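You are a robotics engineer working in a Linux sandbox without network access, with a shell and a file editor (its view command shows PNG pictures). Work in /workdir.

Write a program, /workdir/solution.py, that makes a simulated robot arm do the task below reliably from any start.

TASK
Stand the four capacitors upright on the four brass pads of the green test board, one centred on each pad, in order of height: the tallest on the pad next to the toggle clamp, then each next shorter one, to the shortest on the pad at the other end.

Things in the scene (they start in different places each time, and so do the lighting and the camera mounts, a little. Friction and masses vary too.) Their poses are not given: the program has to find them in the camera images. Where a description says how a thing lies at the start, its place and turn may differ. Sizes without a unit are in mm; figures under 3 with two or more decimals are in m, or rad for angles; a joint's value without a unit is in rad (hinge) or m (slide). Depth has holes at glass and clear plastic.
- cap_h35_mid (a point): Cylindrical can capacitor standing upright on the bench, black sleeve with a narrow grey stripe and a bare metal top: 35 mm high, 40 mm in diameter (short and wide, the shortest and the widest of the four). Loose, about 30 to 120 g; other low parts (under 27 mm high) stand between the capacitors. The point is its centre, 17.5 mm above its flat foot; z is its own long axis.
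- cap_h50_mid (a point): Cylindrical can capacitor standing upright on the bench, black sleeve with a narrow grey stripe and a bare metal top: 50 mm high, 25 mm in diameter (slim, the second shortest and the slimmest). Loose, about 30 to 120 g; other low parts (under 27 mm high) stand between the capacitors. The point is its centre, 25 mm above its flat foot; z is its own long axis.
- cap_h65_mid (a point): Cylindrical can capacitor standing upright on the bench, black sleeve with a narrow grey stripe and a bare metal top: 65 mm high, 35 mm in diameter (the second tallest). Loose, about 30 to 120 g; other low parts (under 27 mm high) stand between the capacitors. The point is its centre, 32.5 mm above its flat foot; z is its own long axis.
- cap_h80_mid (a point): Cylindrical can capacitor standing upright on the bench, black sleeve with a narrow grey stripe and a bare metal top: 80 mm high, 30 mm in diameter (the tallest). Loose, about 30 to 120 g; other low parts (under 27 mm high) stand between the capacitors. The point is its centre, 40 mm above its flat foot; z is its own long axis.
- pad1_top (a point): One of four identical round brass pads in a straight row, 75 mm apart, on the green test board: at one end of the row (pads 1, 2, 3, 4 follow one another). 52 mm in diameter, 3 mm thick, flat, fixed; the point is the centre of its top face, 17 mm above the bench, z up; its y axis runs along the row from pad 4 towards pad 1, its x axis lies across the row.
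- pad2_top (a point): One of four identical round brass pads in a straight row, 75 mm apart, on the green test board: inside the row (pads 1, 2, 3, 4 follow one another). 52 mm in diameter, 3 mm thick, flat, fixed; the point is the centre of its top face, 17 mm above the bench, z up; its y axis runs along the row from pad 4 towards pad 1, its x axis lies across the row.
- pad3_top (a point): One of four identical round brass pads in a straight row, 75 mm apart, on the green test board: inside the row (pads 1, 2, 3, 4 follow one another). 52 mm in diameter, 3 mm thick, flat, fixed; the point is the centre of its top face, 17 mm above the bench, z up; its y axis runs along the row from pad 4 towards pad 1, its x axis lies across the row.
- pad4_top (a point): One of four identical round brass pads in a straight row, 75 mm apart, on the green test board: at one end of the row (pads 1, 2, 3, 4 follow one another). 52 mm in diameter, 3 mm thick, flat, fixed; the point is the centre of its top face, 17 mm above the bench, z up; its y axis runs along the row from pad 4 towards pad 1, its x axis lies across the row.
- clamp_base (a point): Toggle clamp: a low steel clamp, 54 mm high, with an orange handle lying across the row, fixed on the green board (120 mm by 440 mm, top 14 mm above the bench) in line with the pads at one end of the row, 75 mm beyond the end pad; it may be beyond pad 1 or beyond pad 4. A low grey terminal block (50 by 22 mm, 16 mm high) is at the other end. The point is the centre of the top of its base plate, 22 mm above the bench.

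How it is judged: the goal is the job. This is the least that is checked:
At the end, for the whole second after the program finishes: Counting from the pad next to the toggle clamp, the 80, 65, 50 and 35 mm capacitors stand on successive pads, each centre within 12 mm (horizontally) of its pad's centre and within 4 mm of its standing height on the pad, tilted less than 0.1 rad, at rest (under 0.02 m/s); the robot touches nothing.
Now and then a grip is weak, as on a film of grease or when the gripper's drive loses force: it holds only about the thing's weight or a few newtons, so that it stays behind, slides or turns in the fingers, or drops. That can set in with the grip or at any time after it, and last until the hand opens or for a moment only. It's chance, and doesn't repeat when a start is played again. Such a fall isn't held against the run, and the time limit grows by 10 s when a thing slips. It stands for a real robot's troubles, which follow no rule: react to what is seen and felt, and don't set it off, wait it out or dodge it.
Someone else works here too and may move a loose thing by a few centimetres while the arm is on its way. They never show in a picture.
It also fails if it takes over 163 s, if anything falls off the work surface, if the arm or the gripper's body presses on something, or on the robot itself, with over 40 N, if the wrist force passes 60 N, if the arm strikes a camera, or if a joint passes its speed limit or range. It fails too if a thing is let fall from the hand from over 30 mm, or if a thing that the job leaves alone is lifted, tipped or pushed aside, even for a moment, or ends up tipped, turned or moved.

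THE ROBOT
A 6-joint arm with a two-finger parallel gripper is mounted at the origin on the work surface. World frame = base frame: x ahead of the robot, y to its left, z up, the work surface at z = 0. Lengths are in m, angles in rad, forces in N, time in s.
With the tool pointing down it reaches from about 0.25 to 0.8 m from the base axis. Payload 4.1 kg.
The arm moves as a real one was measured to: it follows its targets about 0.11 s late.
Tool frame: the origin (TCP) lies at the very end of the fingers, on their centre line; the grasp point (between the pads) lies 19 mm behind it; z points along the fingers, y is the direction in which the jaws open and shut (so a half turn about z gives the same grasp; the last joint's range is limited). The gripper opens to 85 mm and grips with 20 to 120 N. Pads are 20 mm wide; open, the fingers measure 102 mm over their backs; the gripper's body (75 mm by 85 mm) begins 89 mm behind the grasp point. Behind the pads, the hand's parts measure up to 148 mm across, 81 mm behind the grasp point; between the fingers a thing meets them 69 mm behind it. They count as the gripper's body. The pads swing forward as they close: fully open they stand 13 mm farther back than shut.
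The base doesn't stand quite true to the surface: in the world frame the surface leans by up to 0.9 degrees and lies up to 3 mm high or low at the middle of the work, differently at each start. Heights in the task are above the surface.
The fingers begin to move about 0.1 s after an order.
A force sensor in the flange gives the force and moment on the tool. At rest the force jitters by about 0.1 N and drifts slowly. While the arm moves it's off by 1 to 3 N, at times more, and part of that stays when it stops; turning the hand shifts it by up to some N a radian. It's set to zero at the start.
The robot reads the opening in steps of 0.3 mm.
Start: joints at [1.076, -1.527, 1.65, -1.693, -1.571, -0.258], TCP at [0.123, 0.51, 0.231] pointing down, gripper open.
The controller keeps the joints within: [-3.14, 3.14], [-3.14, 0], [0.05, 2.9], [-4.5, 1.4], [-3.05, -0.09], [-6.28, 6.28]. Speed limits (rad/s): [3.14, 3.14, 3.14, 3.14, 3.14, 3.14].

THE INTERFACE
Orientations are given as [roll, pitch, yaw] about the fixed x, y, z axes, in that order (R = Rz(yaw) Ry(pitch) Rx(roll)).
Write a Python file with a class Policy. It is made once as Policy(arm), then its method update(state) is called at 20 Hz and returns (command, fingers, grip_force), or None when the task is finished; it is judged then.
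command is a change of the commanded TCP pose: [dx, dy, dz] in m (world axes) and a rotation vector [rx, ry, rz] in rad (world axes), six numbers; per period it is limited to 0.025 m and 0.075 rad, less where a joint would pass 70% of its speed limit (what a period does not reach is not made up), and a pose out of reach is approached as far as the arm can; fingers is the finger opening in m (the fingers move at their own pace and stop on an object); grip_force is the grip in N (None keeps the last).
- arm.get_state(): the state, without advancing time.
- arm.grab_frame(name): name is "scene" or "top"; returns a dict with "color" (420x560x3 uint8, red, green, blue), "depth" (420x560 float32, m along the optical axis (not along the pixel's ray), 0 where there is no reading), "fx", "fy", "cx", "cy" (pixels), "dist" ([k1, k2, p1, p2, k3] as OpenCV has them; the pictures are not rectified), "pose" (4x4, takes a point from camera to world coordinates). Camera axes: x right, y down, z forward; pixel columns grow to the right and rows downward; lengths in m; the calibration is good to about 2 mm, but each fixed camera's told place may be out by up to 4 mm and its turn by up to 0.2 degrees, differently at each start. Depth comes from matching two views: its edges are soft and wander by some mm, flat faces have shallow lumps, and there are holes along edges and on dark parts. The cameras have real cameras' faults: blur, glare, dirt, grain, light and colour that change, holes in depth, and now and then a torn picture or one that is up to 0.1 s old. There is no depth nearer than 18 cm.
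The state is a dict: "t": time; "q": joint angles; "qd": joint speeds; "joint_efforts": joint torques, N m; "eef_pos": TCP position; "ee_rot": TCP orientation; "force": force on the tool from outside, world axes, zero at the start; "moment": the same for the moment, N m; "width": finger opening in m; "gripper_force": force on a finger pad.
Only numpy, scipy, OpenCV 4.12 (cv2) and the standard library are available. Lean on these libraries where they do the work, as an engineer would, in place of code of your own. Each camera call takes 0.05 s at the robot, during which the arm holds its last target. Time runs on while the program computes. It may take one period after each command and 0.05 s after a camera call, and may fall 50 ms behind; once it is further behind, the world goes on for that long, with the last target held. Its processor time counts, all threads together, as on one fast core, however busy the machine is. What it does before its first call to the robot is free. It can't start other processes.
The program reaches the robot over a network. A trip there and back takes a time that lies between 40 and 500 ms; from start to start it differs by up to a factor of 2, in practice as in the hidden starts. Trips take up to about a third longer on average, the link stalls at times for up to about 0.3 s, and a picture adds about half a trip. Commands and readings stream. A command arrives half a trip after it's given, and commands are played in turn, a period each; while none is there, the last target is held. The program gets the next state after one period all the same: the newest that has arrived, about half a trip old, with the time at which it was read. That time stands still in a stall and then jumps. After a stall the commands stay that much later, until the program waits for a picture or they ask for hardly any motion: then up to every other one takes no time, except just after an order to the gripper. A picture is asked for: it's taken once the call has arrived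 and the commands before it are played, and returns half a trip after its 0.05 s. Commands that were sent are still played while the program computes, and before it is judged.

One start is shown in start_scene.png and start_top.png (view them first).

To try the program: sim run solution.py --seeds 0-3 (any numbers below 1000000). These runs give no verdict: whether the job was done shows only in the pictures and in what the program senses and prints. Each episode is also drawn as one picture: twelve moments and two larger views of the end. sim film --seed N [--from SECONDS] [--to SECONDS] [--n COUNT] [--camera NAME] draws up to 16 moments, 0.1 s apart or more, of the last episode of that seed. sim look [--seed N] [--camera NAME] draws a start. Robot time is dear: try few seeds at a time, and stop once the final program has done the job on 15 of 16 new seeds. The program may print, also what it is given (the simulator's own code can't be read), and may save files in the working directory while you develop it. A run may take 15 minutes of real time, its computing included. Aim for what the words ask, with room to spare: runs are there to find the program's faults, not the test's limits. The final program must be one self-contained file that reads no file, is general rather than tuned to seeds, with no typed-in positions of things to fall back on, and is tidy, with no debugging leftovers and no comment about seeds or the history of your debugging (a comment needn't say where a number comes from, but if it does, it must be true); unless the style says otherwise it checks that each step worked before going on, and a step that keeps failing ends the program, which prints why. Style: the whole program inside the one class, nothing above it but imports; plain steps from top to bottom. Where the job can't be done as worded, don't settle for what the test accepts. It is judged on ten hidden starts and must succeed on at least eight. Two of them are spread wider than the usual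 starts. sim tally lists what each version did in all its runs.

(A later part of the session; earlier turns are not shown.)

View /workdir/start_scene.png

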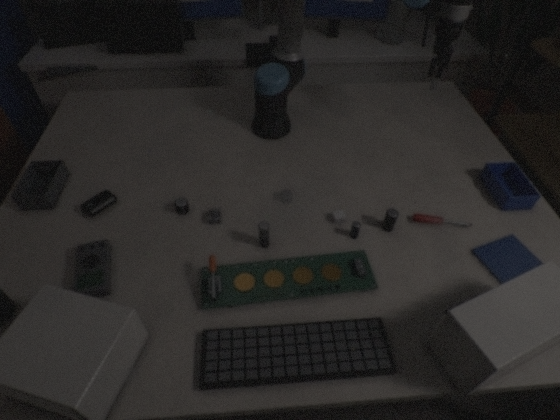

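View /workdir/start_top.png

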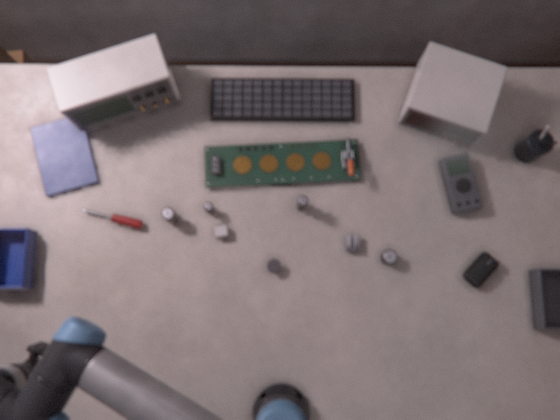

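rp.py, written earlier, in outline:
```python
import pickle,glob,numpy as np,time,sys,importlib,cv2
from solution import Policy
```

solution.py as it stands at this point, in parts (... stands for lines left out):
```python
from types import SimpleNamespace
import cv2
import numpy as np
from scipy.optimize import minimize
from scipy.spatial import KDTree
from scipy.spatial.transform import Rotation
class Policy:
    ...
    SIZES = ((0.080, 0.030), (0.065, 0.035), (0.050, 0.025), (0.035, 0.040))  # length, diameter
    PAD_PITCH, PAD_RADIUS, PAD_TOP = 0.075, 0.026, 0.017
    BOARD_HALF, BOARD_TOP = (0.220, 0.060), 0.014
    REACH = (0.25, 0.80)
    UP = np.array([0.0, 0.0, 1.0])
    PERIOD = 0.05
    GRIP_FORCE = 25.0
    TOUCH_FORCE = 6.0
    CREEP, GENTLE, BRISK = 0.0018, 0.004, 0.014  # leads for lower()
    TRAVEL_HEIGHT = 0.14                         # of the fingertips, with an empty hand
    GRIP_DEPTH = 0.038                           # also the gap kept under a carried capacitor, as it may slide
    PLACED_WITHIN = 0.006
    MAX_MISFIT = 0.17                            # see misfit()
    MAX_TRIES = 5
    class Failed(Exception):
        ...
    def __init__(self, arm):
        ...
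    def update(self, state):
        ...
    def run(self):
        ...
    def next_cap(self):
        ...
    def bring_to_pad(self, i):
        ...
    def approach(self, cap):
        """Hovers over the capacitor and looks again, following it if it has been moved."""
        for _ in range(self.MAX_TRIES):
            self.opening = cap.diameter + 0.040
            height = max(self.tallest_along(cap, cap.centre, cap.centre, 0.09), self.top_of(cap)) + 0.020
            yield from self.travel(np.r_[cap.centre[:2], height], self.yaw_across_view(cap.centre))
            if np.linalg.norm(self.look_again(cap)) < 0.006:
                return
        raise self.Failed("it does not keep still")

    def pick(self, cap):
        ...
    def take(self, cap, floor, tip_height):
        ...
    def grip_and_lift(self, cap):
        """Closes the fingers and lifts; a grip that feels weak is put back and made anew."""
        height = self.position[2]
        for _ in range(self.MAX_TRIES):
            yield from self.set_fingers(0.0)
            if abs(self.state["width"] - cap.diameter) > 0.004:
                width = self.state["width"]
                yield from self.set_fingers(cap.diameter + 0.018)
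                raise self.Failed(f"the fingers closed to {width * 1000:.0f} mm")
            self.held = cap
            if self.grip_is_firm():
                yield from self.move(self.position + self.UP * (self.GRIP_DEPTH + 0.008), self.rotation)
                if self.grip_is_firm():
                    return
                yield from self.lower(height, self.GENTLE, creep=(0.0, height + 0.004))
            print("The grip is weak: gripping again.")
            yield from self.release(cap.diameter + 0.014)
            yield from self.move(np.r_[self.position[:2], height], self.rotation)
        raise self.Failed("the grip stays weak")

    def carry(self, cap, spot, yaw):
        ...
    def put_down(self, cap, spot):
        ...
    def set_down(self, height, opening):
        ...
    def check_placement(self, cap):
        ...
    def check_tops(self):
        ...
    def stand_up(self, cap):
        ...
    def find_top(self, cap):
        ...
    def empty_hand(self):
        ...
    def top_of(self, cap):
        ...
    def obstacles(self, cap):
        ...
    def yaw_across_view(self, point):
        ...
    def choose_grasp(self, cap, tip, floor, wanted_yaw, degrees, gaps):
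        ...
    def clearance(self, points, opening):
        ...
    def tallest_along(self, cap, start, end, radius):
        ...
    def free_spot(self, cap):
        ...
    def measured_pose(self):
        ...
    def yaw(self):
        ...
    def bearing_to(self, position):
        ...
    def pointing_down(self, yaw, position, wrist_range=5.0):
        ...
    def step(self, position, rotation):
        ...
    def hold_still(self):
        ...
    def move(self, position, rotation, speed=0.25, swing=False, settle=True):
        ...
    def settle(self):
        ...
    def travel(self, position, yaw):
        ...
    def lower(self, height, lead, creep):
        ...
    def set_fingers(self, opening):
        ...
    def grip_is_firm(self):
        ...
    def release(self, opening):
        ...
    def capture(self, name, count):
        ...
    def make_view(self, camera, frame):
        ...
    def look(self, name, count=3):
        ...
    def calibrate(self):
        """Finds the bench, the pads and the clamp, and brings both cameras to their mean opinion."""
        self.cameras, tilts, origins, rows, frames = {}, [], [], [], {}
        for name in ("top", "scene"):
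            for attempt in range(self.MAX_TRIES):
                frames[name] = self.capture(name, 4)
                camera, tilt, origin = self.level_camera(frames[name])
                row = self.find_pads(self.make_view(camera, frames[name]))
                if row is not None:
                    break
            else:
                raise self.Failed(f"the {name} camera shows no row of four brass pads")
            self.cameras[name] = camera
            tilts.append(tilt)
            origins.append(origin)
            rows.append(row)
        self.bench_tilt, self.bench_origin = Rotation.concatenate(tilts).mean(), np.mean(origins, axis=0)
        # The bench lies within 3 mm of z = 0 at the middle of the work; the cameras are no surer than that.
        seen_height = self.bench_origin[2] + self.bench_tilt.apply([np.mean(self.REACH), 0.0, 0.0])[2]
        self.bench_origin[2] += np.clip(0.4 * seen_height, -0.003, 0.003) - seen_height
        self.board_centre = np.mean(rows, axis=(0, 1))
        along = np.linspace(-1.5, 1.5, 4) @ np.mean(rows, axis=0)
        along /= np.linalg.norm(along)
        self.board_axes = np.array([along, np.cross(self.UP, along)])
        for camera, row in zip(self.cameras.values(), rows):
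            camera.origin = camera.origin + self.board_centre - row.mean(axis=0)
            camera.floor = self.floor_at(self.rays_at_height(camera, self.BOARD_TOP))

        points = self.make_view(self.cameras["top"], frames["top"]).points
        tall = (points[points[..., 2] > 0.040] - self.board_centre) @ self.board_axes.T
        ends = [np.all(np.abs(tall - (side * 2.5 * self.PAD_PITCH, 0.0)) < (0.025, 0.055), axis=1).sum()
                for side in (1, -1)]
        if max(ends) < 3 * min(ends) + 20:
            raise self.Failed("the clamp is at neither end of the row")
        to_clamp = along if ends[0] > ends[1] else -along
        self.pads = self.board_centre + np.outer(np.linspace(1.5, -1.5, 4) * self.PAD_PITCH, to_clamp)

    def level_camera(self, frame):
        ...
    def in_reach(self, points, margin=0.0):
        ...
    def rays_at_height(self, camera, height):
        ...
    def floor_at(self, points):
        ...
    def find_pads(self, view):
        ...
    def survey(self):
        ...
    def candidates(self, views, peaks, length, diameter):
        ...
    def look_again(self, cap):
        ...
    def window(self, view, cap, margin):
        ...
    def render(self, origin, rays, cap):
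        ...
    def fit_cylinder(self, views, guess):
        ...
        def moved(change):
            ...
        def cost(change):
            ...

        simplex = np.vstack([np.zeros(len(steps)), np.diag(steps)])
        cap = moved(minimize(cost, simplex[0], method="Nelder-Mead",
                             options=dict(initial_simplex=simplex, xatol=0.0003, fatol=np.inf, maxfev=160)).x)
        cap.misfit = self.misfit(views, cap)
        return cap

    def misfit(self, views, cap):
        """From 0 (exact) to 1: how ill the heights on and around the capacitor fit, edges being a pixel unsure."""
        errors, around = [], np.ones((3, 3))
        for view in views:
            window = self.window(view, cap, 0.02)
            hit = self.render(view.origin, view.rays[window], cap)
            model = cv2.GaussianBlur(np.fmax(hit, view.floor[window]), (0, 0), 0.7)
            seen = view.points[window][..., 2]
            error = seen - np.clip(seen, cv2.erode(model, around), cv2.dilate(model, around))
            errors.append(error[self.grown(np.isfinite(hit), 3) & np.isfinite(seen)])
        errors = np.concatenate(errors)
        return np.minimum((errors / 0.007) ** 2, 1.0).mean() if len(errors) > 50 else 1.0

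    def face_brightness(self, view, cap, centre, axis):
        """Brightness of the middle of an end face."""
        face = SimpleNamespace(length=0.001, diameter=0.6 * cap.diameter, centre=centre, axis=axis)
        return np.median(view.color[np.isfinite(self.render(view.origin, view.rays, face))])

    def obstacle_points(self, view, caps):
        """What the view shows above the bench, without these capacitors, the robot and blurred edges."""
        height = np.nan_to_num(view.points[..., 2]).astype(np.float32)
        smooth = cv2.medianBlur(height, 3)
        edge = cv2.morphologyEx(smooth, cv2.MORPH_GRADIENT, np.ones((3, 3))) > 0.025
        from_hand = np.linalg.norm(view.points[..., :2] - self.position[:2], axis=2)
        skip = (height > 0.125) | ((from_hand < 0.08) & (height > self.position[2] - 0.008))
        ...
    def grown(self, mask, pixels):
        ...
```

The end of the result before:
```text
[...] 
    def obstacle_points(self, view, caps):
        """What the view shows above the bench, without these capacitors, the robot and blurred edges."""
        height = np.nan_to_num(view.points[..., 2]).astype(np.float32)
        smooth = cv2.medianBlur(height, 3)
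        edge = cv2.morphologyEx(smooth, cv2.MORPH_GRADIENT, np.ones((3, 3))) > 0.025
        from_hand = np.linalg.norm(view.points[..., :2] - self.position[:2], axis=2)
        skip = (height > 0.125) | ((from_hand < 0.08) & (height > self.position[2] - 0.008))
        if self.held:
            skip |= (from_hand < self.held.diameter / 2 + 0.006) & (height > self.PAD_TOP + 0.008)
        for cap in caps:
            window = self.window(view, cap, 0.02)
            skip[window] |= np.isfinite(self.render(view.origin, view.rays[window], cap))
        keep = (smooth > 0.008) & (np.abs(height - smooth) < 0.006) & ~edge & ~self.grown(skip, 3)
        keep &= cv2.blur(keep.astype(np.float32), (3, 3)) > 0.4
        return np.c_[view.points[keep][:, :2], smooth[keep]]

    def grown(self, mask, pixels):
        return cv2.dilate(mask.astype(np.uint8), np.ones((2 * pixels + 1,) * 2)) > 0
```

```bash
cd /workdir; cat > edit7.py <<'E'
s=open('solution.py').read()
def rep(a,b):
    global s
    assert s.count(a)==1,a
    s=s.replace(a,b)
a=s.index('    def misfit('); b=s.index('    def face_brightness')
s=s[:a]+'''    def misfit(self, views, cap):
        """From 0 (exact) to 1: how badly the heights seen on and around the capacitor match it.

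        Edges may be off by a pixel, and what stands well in front of it is not counted.
        """
        errors, around, area = [], np.ones((3, 3)), 0
        extent = cap.diameter / 2 if cap.upright else np.hypot(cap.diameter, cap.length) / 2
        for view in views:
            window = self.window(view, cap, 0.02)
            points, hit = view.points[window], self.render(view.origin, view.rays[window], cap)
            model = cv2.GaussianBlur(np.fmax(hit, view.floor[window]), (0, 0), 0.7)
            error = points[..., 2] - np.clip(points[..., 2], cv2.erode(model, around), cv2.dilate(model, around))
            in_front = (error > 0.010) & (np.linalg.norm((points - cap.centre)[..., :2], axis=2) > extent + 0.020)
            region = self.grown(np.isfinite(hit), 3)
            errors.append(error[region & np.isfinite(error) & ~in_front])
            area += region.sum()
        errors = np.concatenate(errors)
        return np.minimum((errors / 0.007) ** 2, 1.0).mean() if len(errors) > 0.6 * area else 1.0

'''+s[b:]
rep("for attempt in range","for _ in range")
rep('''
        points = self.make_view(self.cameras["top"], frames["top"]).points
        tall = (points[points[..., 2] > 0.040] - self.board_centre) @ self.board_axes.T
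''','''        to_clamp = self.find_clamp(self.make_view(self.cameras["top"], frames["top"]))
        self.pads = self.board_centre + np.outer(np.linspace(1.5, -1.5, 4) * self.PAD_PITCH, to_clamp)

    def find_clamp(self, view):
        """The direction along the row to the clamp, which is taller than the block at the other end."""
        tall = (view.points[view.points[..., 2] > 0.040] - self.board_centre) @ self.board_axes.T
''')
rep('''        to_clamp = along if ends[0] > ends[1] else -along
        self.pads = self.board_centre + np.outer(np.linspace(1.5, -1.5, 4) * self.PAD_PITCH, to_clamp)
''','''        return self.board_axes[0] * (1 if ends[0] > ends[1] else -1)
''')
rep("and brings both cameras to their mean opinion","and shifts both cameras to where they agree on the pads")
open('solution.py','w').write(s)
E
python3 edit7.py; awk 'length>120' solution.py; OMP_NUM_THREADS=1 python3 -W ignore rp2.py 30 > rp2.out; python3 - <<'E'
import re
t=open('/workdir/rp2.out').read()
print(t.count('None'),len(t.splitlines()))
print('true max',max(map(float,re.findall(r'\| [UL] ([\d.]+)',t))),'scene max',max(map(float,re.findall(r'sc ([\d.]+)',t))),'false min',sorted(map(float,re.findall(r'next [UL]([\d.]+)',t)))[:8])
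print('top brightness min',min(map(float,re.findall(r'\| U [^|]* b([\d.]+)',t))))
E
```

```text
0 27
true max 0.082 scene max 0.041 false min [0.18, 0.18, 0.19, 0.19, 0.19, 0.19, 0.2, 0.2]
top brightness min 0.66
Traceback (most recent call last):
  File "/workdir/rp2.py", line 6, in <module>
    q,S=load(tag,P)
        ~~~~^^^^^^^
  File "/workdir/rp.py", line 14, in load
    surveys=[{'top':fr(sh[i]),'scene':fr(sh[i+1]),'t':sh[i][0]} for i in range(2,len(sh)) if sh[i][1]=='top']
                                         ~~^^^^^
IndexError: list index out of range
```

```bash
cd /workdir; sed -i "s/range(2,len(sh)) if/range(2,len(sh)-1) if/" rp.py; OMP_NUM_THREADS=1 python3 -W ignore rp2.py 30 > rp2.out; python3 - <<'E'
import re
t=open('/workdir/rp2.out').read()
print(t.count('None'),len(t.splitlines()))
print('true max',max(map(float,re.findall(r'\| [UL] ([\d.]+)',t))),'scene max',max(map(float,re.findall(r'sc ([\d.]+)',t))),'false min',sorted(map(float,re.findall(r'next [UL]([\d.]+)',t)))[:8])
print('top brightness min',min(map(float,re.findall(r'\| U [^|]* b([\d.]+)',t))))
E
sim run solution.py --seeds 100-107
```

```text
0 53
true max 0.082 scene max 0.043 false min [0.12, 0.18, 0.18, 0.18, 0.19, 0.19, 0.19, 0.19]
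top brightness min 0.64
seed 100: ran (82.16 s, 0.58 s of it while the program computed)
  peaks (forces smoothed over 0.04 s; joint_speed as a share of its limit): {'wrist_N': 15.2, 'joint_speed': 0.54}
  printed:
    The grip is weak: gripping again.
    Done: all four capacitors stand on their pads.
seed 101: ran (77.05 s, 1.19 s of it while the program computed)
  peaks (forces smoothed over 0.04 s; joint_speed as a share of its limit): {'wrist_N': 17.4, 'joint_speed': 0.53}
  printed:
    The 35 mm capacitor, try 1: it slipped out of the fingers.
    Done: all four capacitors stand on their pads.
seed 102: ran (86.04 s, 0.96 s of it while the program computed)
  peaks (forces smoothed over 0.04 s; joint_speed as a share of its limit): {'wrist_N': 17.17, 'joint_speed': 0.52}; upsets: ['cap_h80 was moved 26 mm at 4.9 s']
  printed:
    The 80 mm capacitor, try 1: it slipped out of the fingers.
    Done: all four capacitors stand on their pads.
seed 103: ran (72.35 s, 0.74 s of it while the program computed)
  peaks (forces smoothed over 0.04 s; joint_speed as a share of its limit): {'wrist_N': 16.96, 'joint_speed': 0.51}; upsets: ['cap_h80 was moved 18 mm at 6.3 s']
  printed:
    Done: all four capacitors stand on their pads.
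seed 104: ran (75.86 s, 0.92 s of it while the program computed)
  peaks (forces smoothed over 0.04 s; joint_speed as a share of its limit): {'wrist_N': 16.88, 'joint_speed': 0.53}
  printed:
    Done: all four capacitors stand on their pads.
seed 105: ran (70.53 s, 0.92 s of it while the program computed)
  peaks (forces smoothed over 0.04 s; joint_speed as a share of its limit): {'wrist_N': 12.62, 'joint_speed': 0.52}; upsets: ['cap_h80 was moved 29 mm at 5.0 s']
  printed:
    Done: all four capacitors stand on their pads.
seed 106: ran (69.23 s, 0.88 s of it while the program computed)
  peaks (forces smoothed over 0.04 s; joint_speed as a share of its limit): {'wrist_N': 13.14, 'joint_speed': 0.53}
  printed:
    Done: all four capacitors stand on their pads.
seed 107: ran (69.29 s, 1.3 s of it while the program computed)
  peaks (forces smoothed over 0.04 s; joint_speed as a share of its limit): {'wrist_N': 23.95, 'joint_speed': 0.48}
  printed:
    Done: all four capacitors stand on their pads.
seed 100 drawn, picture: /workdir/pics/film_31_100.png
seed 101 drawn, picture: /workdir/pics/film_31_101.png
seed 102 drawn, picture: /workdir/pics/film_31_102.png
seed 103 drawn, picture: /workdir/pics/film_31_103.png
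seed 104 drawn, picture: /workdir/pics/film_31_104.png
seed 105 drawn, picture: /workdir/pics/film_31_105.png
seed 106 drawn, picture: /workdir/pics/film_31_106.png
seed 107 drawn, picture: /workdir/pics/film_31_107.png
8 run
```

```bash
cd /workdir; grep -E 'next [UL]0.12' rp2.out; sim run solution.py --seeds 108-115; python3 - <<'E'
import cv2,glob,numpy as np
for k,rng in enumerate((range(100,108),range(108,116))):
    T=[]
    for s in rng:
        im=cv2.imread(glob.glob('/workdir/pics/film_*_%d.png'%s)[0])
        c=np.hstack([im[790:990,120:480],im[850:1050,720:1080]]).astype(float); c=np.clip(c*150/np.median(c),0,255).astype('u1')
        c=cv2.resize(c,None,fx=1.3,fy=1.3,interpolation=cv2.INTER_CUBIC); cv2.putText(c,str(s),(5,20),0,.7,(0,255,255),2); T.append(c)
    cv2.imwrite('/workdir/pics/end%d.png'%k,np.hstack([np.vstack(T[:4]),np.vstack(T[4:])]))
E
```

View /workdir/pics/end0.png

View /workdir/pics/end1.png

```text
18322_30766  74.9 0.9s  | U 0.035 sc 0.018 next   -   b0.74 | U 0.030 sc 0.011 next   -   b0.78 | U 0.054 sc 0.033 next U0.28 b0.76 | L 0.043 sc 0.008 next U0.12 b0.54
seed 108: ran (79.66 s, 0.98 s of it while the program computed)
  peaks (forces smoothed over 0.04 s; joint_speed as a share of its limit): {'wrist_N': 15.52, 'joint_speed': 0.5}; upsets: ['cap_h80 was moved 27 mm at 5.4 s']
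  printed:
    Done: all four capacitors stand on their pads.
seed 109: ran (79.56 s, 1.19 s of it while the program computed)
  peaks (forces smoothed over 0.04 s; joint_speed as a share of its limit): {'wrist_N': 13.52, 'joint_speed': 0.51}
  printed:
    Done: all four capacitors stand on their pads.
seed 110: ran (70.09 s, 0.91 s of it while the program computed)
  peaks (forces smoothed over 0.04 s; joint_speed as a share of its limit): {'wrist_N': 14.81, 'joint_speed': 0.51}
  printed:
    Done: all four capacitors stand on their pads.
seed 111: ran (72.93 s, 1.07 s of it while the program computed)
  peaks (forces smoothed over 0.04 s; joint_speed as a share of its limit): {'wrist_N': 14.15, 'joint_speed': 0.52}
  printed:
    Done: all four capacitors stand on their pads.
seed 112: ran (69.87 s, 0.77 s of it while the program computed)
  peaks (forces smoothed over 0.04 s; joint_speed as a share of its limit): {'wrist_N': 13.92, 'joint_speed': 0.52}
  printed:
    Done: all four capacitors stand on their pads.
seed 113: ran (77.54 s, 0.7 s of it while the program computed)
  peaks (forces smoothed over 0.04 s; joint_speed as a share of its limit): {'wrist_N': 17.67, 'joint_speed': 0.53}
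  printed:
    Done: all four capacitors stand on their pads.
seed 114: ran (67.04 s, 0.79 s of it while the program computed)
  peaks (forces smoothed over 0.04 s; joint_speed as a share of its limit): {'wrist_N': 15.83, 'joint_speed': 0.52}
  printed:
    Done: all four capacitors stand on their pads.
seed 115: ran (75.84 s, 0.86 s of it while the program computed)
  peaks (forces smoothed over 0.04 s; joint_speed as a share of its limit): {'wrist_N': 15.71, 'joint_speed': 0.52}
  printed:
    Done: all four capacitors stand on their pads.
seed 108 drawn, picture: /workdir/pics/film_39_108.png
seed 109 drawn, picture: /workdir/pics/film_39_109.png
seed 110 drawn, picture: /workdir/pics/film_39_110.png
seed 111 drawn, picture: /workdir/pics/film_39_111.png
seed 112 drawn, picture: /workdir/pics/film_39_112.png
seed 113 drawn, picture: /workdir/pics/film_39_113.png
seed 114 drawn, picture: /workdir/pics/film_39_114.png
seed 115 drawn, picture: /workdir/pics/film_39_115.png
8 run
```

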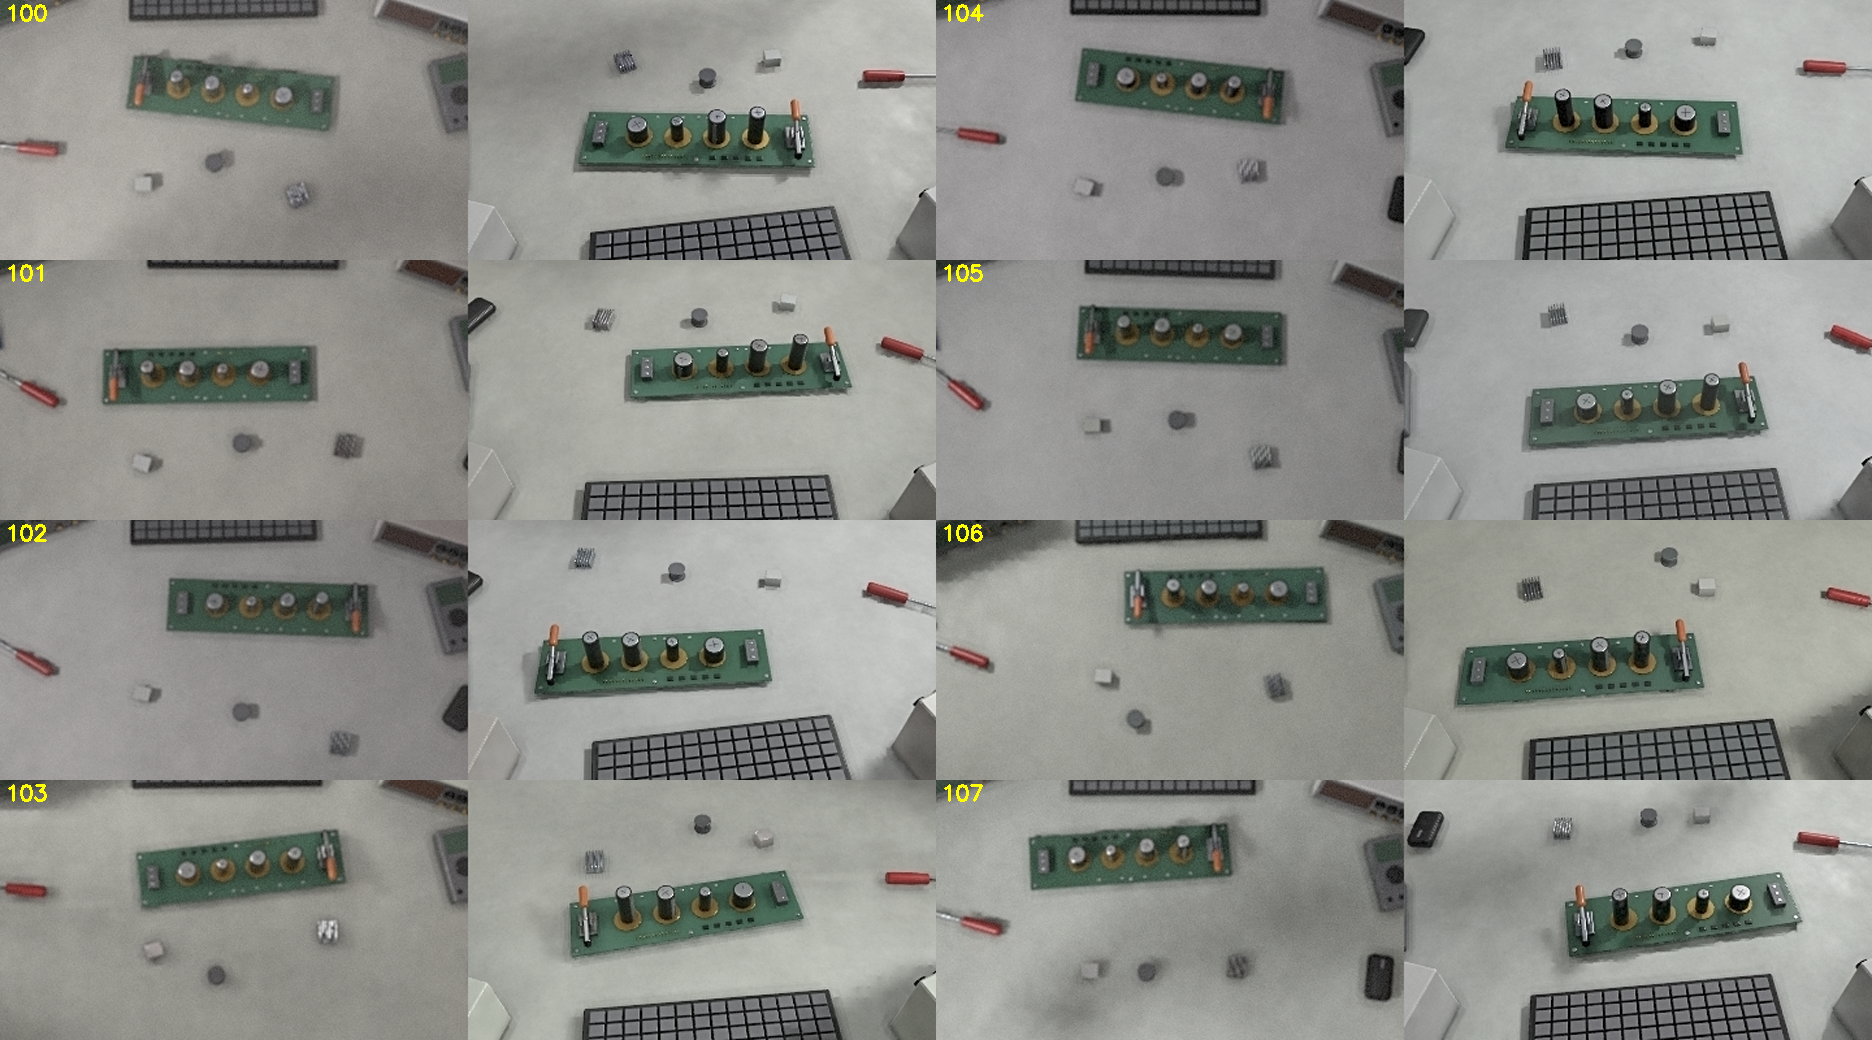

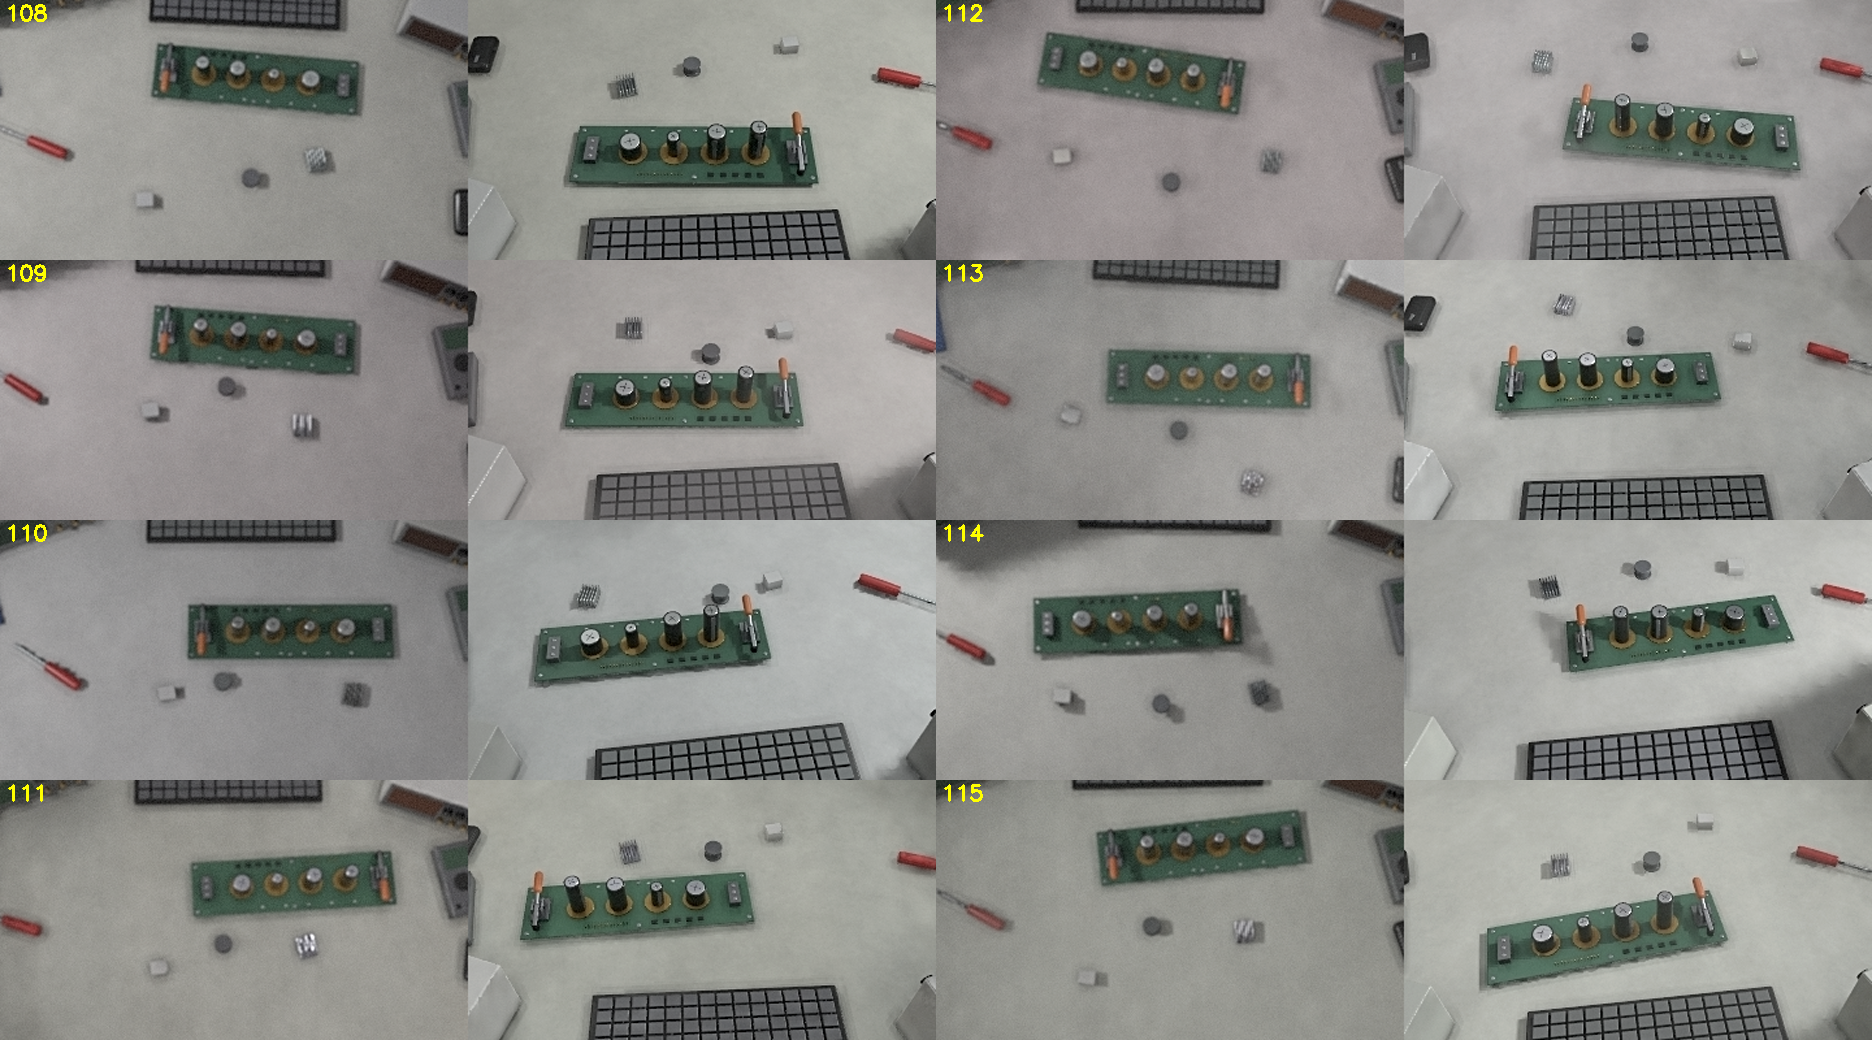

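```bash
cd /workdir; cat > chk.py <<'E'
from rp import *
from scipy.spatial.transform import Rotation
# bystanders: centroid of each low blob, first survey against last
for tag in sorted(glob.glob('logs/*'))[-8:]:
    q,S=load(tag); out=[]
    for s in (S[0],S[-1]):
        q.capture=lambda n,c:s[n]; v=q.look('top'); h=cv2.medianBlur(np.nan_to_num(v.points[...,2]).astype('f4'),3)
        n,L,st,_=cv2.connectedComponentsWithStats(((h>.007)&q.in_reach(v.points)).astype('u1'))
        out.append(np.array([np.nanmean(v.points[L==j][:,:2],0) for j in range(1,n) if 90<st[j,4]<900 and np.percentile(h[L==j],90)<.03]))
    print(tag,[round(float(np.linalg.norm(out[1]-p,axis=1).min()*1000),1) for p in out[0]])
# dry run of stand_up on an ideal arm
q,S=load('logs/18522_2644.pkl')
for s in S[:2]: q.capture=lambda n,c:s[n]; q.survey()
cap=q.caps[1]; print('upright',cap.upright)
q.bench_tilt=Rotation.identity(); q.bench_origin=np.zeros(3); q.rotation=Rotation.from_euler('xyz',[np.pi,0,1.3])
def st(): return dict(t=0,eef_pos=q.position,ee_rot=q.rotation.as_euler('xyz'),q=np.zeros(6),force=np.zeros(3),width=max(q.opening,cap.diameter),gripper_force=25.*(q.opening==0))
q.state=st(); o=None; mx=np.zeros(2)
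for k,c in enumerate(q.stand_up(cap)):
    q.state=st(); mx=np.maximum(mx,[np.linalg.norm(c[0][:3]),np.linalg.norm(c[0][3:])])
    if c[1]!=o: o=c[1]; print(k,'fingers',round(o,3),q.position,'tool z',q.rotation.apply([0,0,1]))
print('largest step',mx,cap.upright)
E
python3 -W ignore chk.py; sim tally; grep -n -i -E 'seed|debug|open\(' solution.py
```

```text
logs/18785_7067.pkl [2.1, 0.3, 0.7, 0.4]
logs/18785_7068.pkl [5.4, 0.5, 0.6, 0.6]
logs/18785_7070.pkl [6.1, 1.3, 1.3, 0.7]
logs/18785_7073.pkl [3.3, 0.9, 0.4, 0.8, 1.7]
logs/18903_17253.pkl [4.6, 0.9, 1.5, 1.3]
logs/18921_19159.pkl [3.8, 2.1, 0.4, 1.8]
logs/18922_19264.pkl [4.5, 0.6, 1.5, 0.9]
logs/18925_19343.pkl [0.6, 1.5, 1.6, 0.6]
upright False
0 fingers 0.075 [0.1207 0.5096 0.2299] tool z [ 0. -0. -1.]
52 fingers 0.06 [0.3647 0.1055 0.0567] tool z [-0. -0. -1.]
95 fingers 0.0 [0.3626 0.106  0.0121] tool z [-0. -0. -1.]
260 fingers 0.06 [0.357  0.1303 0.0055] tool z [ 0.  0. -1.]
288 fingers 0.0 [0.357  0.1303 0.0145] tool z [ 0.2425 -0.6642 -0.7071]
376 fingers 0.06 [0.357  0.1303 0.0279] tool z [-0.2425  0.6642 -0.7071]
largest step [0.0196 0.0643] True
version 1, cap.py: 6 runs, on seeds 0-5; peak wrist force 0 N, highest fall 0 mm, largest shift of a thing to be left alone 0 mm
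version 2, dev.py: 3 runs, on seeds 0-2; peak wrist force 24 N, highest fall 0 mm, largest shift of a thing to be left alone 0 mm
version 3, dev.py: 2 runs, on seeds 6-7; peak wrist force 62 N, highest fall 0 mm, largest shift of a thing to be left alone 0 mm
version 4, dev.py: 1 runs, on seeds 6; peak wrist force 34 N, highest fall 29 mm, largest shift of a thing to be left alone 0 mm
version 5, dev.py: 1 runs, on seeds 8; peak wrist force 22 N, highest fall 0 mm, largest shift of a thing to be left alone 0 mm
version 6, dev.py: 1 runs, on seeds 9; peak wrist force 42 N, highest fall 0 mm, largest shift of a thing to be left alone 0 mm
version 7, dev.py: 1 runs, on seeds 4; peak wrist force 55 N, highest fall 0 mm, largest shift of a thing to be left alone 0 mm
version 8, dev.py: 8 runs, on seeds 10-17; peak wrist force 17 N, highest fall 0 mm, largest shift of a thing to be left alone 0 mm
version 9, solution.py as it stands: 16 runs, on seeds 100-115; peak wrist force 24 N, highest fall 0 mm, largest shift of a thing to be left alone 0 mm
```

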